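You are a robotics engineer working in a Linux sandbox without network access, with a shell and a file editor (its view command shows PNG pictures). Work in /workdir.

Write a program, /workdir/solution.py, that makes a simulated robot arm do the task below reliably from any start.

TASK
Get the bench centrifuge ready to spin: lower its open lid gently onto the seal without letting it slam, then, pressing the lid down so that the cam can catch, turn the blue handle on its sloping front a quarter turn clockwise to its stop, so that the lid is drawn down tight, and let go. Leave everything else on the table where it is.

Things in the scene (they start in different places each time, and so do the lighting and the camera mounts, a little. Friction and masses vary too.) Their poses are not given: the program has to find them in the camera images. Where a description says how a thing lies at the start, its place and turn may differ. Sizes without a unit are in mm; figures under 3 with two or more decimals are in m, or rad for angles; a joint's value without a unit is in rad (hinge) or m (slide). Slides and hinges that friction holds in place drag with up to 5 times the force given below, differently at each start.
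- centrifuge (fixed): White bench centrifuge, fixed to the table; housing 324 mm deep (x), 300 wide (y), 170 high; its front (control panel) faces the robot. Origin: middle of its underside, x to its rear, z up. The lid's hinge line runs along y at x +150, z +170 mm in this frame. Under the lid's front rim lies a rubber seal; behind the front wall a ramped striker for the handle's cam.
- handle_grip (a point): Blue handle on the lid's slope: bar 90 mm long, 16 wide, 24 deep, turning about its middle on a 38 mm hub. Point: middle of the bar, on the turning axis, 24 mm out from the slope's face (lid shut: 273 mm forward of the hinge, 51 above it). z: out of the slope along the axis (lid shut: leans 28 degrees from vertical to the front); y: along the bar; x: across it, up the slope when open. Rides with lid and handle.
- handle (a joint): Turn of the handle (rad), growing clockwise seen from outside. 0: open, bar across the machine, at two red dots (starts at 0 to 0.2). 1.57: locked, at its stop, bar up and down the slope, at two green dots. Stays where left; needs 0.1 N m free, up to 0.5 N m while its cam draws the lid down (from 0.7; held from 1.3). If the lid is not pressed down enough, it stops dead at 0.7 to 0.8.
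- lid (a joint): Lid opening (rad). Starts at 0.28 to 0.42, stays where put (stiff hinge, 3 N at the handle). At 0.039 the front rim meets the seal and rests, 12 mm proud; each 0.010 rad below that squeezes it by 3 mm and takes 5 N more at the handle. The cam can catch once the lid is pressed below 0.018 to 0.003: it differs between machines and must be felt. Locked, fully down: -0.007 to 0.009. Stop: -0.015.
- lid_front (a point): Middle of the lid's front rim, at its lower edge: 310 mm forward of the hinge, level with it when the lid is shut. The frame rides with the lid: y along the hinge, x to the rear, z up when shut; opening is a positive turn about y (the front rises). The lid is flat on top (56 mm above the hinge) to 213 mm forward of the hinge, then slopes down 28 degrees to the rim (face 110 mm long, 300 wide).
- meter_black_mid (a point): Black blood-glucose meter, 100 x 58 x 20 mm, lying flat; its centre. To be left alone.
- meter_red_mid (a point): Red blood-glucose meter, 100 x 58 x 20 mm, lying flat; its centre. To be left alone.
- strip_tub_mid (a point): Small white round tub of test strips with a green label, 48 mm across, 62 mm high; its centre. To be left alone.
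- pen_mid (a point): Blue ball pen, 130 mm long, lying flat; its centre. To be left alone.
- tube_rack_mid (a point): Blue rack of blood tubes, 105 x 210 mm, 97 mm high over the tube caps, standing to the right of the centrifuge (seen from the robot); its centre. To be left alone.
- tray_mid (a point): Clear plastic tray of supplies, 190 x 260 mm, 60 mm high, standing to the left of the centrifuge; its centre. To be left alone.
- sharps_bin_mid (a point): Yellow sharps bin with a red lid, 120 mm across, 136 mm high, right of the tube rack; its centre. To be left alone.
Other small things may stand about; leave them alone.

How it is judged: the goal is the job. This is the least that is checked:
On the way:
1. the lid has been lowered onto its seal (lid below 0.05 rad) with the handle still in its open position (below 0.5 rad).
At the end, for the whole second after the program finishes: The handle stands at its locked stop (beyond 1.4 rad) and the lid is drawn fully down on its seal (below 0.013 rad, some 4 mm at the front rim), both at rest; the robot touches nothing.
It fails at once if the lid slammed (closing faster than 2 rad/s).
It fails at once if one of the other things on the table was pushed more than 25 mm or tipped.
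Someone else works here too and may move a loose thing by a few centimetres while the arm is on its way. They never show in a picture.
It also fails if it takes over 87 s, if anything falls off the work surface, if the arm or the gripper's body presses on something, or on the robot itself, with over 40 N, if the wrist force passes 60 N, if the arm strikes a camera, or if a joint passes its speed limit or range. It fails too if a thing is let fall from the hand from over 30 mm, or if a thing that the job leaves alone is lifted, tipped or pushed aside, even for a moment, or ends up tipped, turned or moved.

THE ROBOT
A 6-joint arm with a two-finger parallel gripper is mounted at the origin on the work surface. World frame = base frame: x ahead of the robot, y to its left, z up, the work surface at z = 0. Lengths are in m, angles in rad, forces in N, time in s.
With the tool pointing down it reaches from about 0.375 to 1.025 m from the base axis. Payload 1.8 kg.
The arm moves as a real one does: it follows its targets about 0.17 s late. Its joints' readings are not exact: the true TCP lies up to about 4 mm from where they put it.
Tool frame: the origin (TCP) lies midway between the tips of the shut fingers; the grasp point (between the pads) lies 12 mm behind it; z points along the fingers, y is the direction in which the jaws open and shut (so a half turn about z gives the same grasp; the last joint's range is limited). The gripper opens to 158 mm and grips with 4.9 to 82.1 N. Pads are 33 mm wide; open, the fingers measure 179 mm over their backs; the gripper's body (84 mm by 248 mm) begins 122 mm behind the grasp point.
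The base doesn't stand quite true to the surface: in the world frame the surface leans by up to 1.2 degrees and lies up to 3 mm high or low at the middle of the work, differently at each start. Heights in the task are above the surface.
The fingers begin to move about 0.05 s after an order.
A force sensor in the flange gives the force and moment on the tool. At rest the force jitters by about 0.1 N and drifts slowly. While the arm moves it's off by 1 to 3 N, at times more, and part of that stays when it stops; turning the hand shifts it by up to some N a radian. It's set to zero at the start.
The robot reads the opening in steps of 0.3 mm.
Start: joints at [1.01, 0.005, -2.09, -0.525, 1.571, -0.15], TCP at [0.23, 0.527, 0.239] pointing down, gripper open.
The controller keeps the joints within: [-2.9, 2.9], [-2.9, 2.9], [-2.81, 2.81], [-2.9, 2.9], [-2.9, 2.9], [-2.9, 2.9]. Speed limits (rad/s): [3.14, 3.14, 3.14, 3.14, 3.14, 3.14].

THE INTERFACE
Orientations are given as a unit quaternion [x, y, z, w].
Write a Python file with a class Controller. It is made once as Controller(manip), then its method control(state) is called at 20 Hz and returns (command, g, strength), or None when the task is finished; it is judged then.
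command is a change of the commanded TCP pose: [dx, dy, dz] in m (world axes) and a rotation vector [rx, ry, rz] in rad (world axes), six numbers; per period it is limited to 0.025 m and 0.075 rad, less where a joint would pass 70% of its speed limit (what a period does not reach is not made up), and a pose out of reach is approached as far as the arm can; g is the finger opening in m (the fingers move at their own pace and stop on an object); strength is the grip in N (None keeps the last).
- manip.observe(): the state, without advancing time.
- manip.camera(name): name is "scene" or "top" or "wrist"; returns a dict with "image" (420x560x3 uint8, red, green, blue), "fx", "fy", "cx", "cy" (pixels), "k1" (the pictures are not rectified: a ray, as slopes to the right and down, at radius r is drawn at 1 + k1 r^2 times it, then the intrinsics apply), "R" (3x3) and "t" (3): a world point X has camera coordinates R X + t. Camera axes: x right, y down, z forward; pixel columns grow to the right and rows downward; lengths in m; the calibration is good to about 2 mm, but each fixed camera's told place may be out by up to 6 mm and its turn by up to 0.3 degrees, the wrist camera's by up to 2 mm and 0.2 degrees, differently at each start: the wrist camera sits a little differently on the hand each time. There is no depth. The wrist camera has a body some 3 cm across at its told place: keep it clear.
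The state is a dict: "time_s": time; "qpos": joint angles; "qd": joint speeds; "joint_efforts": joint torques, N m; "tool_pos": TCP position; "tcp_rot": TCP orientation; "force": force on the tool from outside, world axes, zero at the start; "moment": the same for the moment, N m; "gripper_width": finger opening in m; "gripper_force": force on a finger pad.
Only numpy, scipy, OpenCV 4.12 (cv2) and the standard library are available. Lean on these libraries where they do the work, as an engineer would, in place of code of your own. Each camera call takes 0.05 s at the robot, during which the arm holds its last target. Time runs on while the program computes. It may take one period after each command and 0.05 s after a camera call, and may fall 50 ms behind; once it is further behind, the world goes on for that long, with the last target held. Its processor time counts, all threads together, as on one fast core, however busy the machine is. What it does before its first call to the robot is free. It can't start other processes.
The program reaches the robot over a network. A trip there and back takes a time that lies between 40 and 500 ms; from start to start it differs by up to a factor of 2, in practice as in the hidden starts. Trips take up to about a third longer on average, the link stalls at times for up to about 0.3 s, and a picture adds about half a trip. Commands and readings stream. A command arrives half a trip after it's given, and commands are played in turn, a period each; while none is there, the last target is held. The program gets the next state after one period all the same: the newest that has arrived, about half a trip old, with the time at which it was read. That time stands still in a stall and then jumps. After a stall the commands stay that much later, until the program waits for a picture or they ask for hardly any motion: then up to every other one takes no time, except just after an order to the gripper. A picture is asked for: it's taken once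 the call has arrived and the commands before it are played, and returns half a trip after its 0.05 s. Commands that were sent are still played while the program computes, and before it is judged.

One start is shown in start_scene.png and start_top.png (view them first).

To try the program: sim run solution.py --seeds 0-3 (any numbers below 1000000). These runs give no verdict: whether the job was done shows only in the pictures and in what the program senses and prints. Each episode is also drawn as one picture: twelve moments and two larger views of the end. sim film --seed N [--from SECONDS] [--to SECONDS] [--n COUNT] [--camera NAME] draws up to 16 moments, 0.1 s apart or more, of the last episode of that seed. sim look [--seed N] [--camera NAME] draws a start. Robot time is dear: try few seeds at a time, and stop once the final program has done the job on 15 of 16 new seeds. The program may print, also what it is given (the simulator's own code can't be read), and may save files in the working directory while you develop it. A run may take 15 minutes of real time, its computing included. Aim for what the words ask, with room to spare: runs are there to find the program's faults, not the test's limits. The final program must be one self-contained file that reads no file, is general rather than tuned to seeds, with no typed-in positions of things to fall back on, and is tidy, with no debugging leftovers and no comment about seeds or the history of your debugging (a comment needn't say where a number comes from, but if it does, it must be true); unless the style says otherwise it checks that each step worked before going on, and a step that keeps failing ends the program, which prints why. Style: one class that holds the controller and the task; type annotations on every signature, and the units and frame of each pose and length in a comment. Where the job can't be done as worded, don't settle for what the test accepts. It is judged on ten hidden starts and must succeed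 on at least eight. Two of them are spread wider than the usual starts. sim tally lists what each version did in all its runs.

View /workdir/start_scene.png

View /workdir/start_top.png

```bash
cd /workdir; ls -la; sim --help; sim run --help; sim look --help; sim film --help; nproc; python3 -V
```

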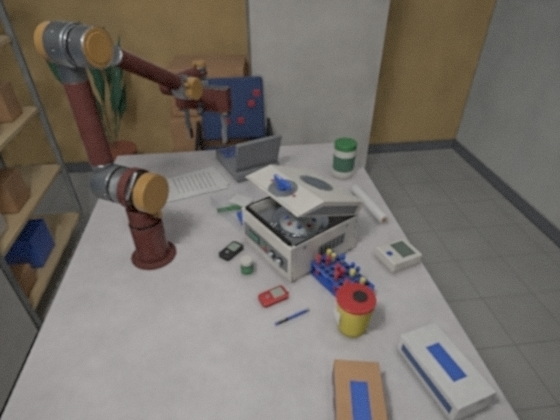

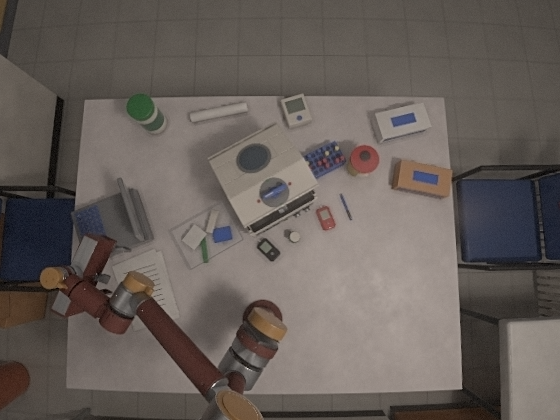

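```text
total 620
drwxr-xr-x  3 agent agent   4096 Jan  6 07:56 .
drwxr-xr-x 23 root  root    4096 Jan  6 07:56 ..
drwxr-xr-x  2 agent agent   4096 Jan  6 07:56 pics
-rw-r--r--  1 agent agent 309366 Jan  1  1970 start_scene.png
-rw-r--r--  1 agent agent 307264 Jan  1  1970 start_top.png
usage: sim [-h] {run,look,film,tally} ...

positional arguments:
  {run,look,film,tally}

options:
  -h, --help            show this help message and exit
usage: sim run [-h] [--seeds SEEDS] [--film] program

positional arguments:
  program

options:
  -h, --help     show this help message and exit
  --seeds SEEDS
  --film
usage: sim look [-h] [--seed SEED] [--camera CAMERA]

options:
  -h, --help       show this help message and exit
  --seed SEED
  --camera CAMERA
usage: sim film [-h] [--seed SEED] [--from START] [--to STOP] [--n N]
                [--camera CAMERA]

options:
  -h, --help       show this help message and exit
  --seed SEED
  --from START
  --to STOP
  --n N
  --camera CAMERA
4
Python 3.13.15
```

```bash
cd /workdir; for s in 0 1 2 3 4 5; do sim look --seed $s --camera top; done; sim look --seed 0 --camera wrist; sim look --seed 0 --camera scene; ls pics; sim tally; python3 -c "import cv2,scipy,numpy;print(cv2.__version__,scipy.__version__,numpy.__version__)"; python3 -c "import matplotlib"
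```

```text
picture: /workdir/pics/look_1.png
picture: /workdir/pics/look_2.png
picture: /workdir/pics/look_3.png
picture: /workdir/pics/look_4.png
picture: /workdir/pics/look_5.png
picture: /workdir/pics/look_6.png
picture: /workdir/pics/look_7.png
picture: /workdir/pics/look_8.png
look_1.png
look_2.png
look_3.png
look_4.png
look_5.png
look_6.png
look_7.png
look_8.png
no runs yet
4.12.0 1.16.1 2.3.5
Traceback (most recent call last):
  File "<string>", line 1, in <module>
    import matplotlib
ModuleNotFoundError: No module named 'matplotlib'
```

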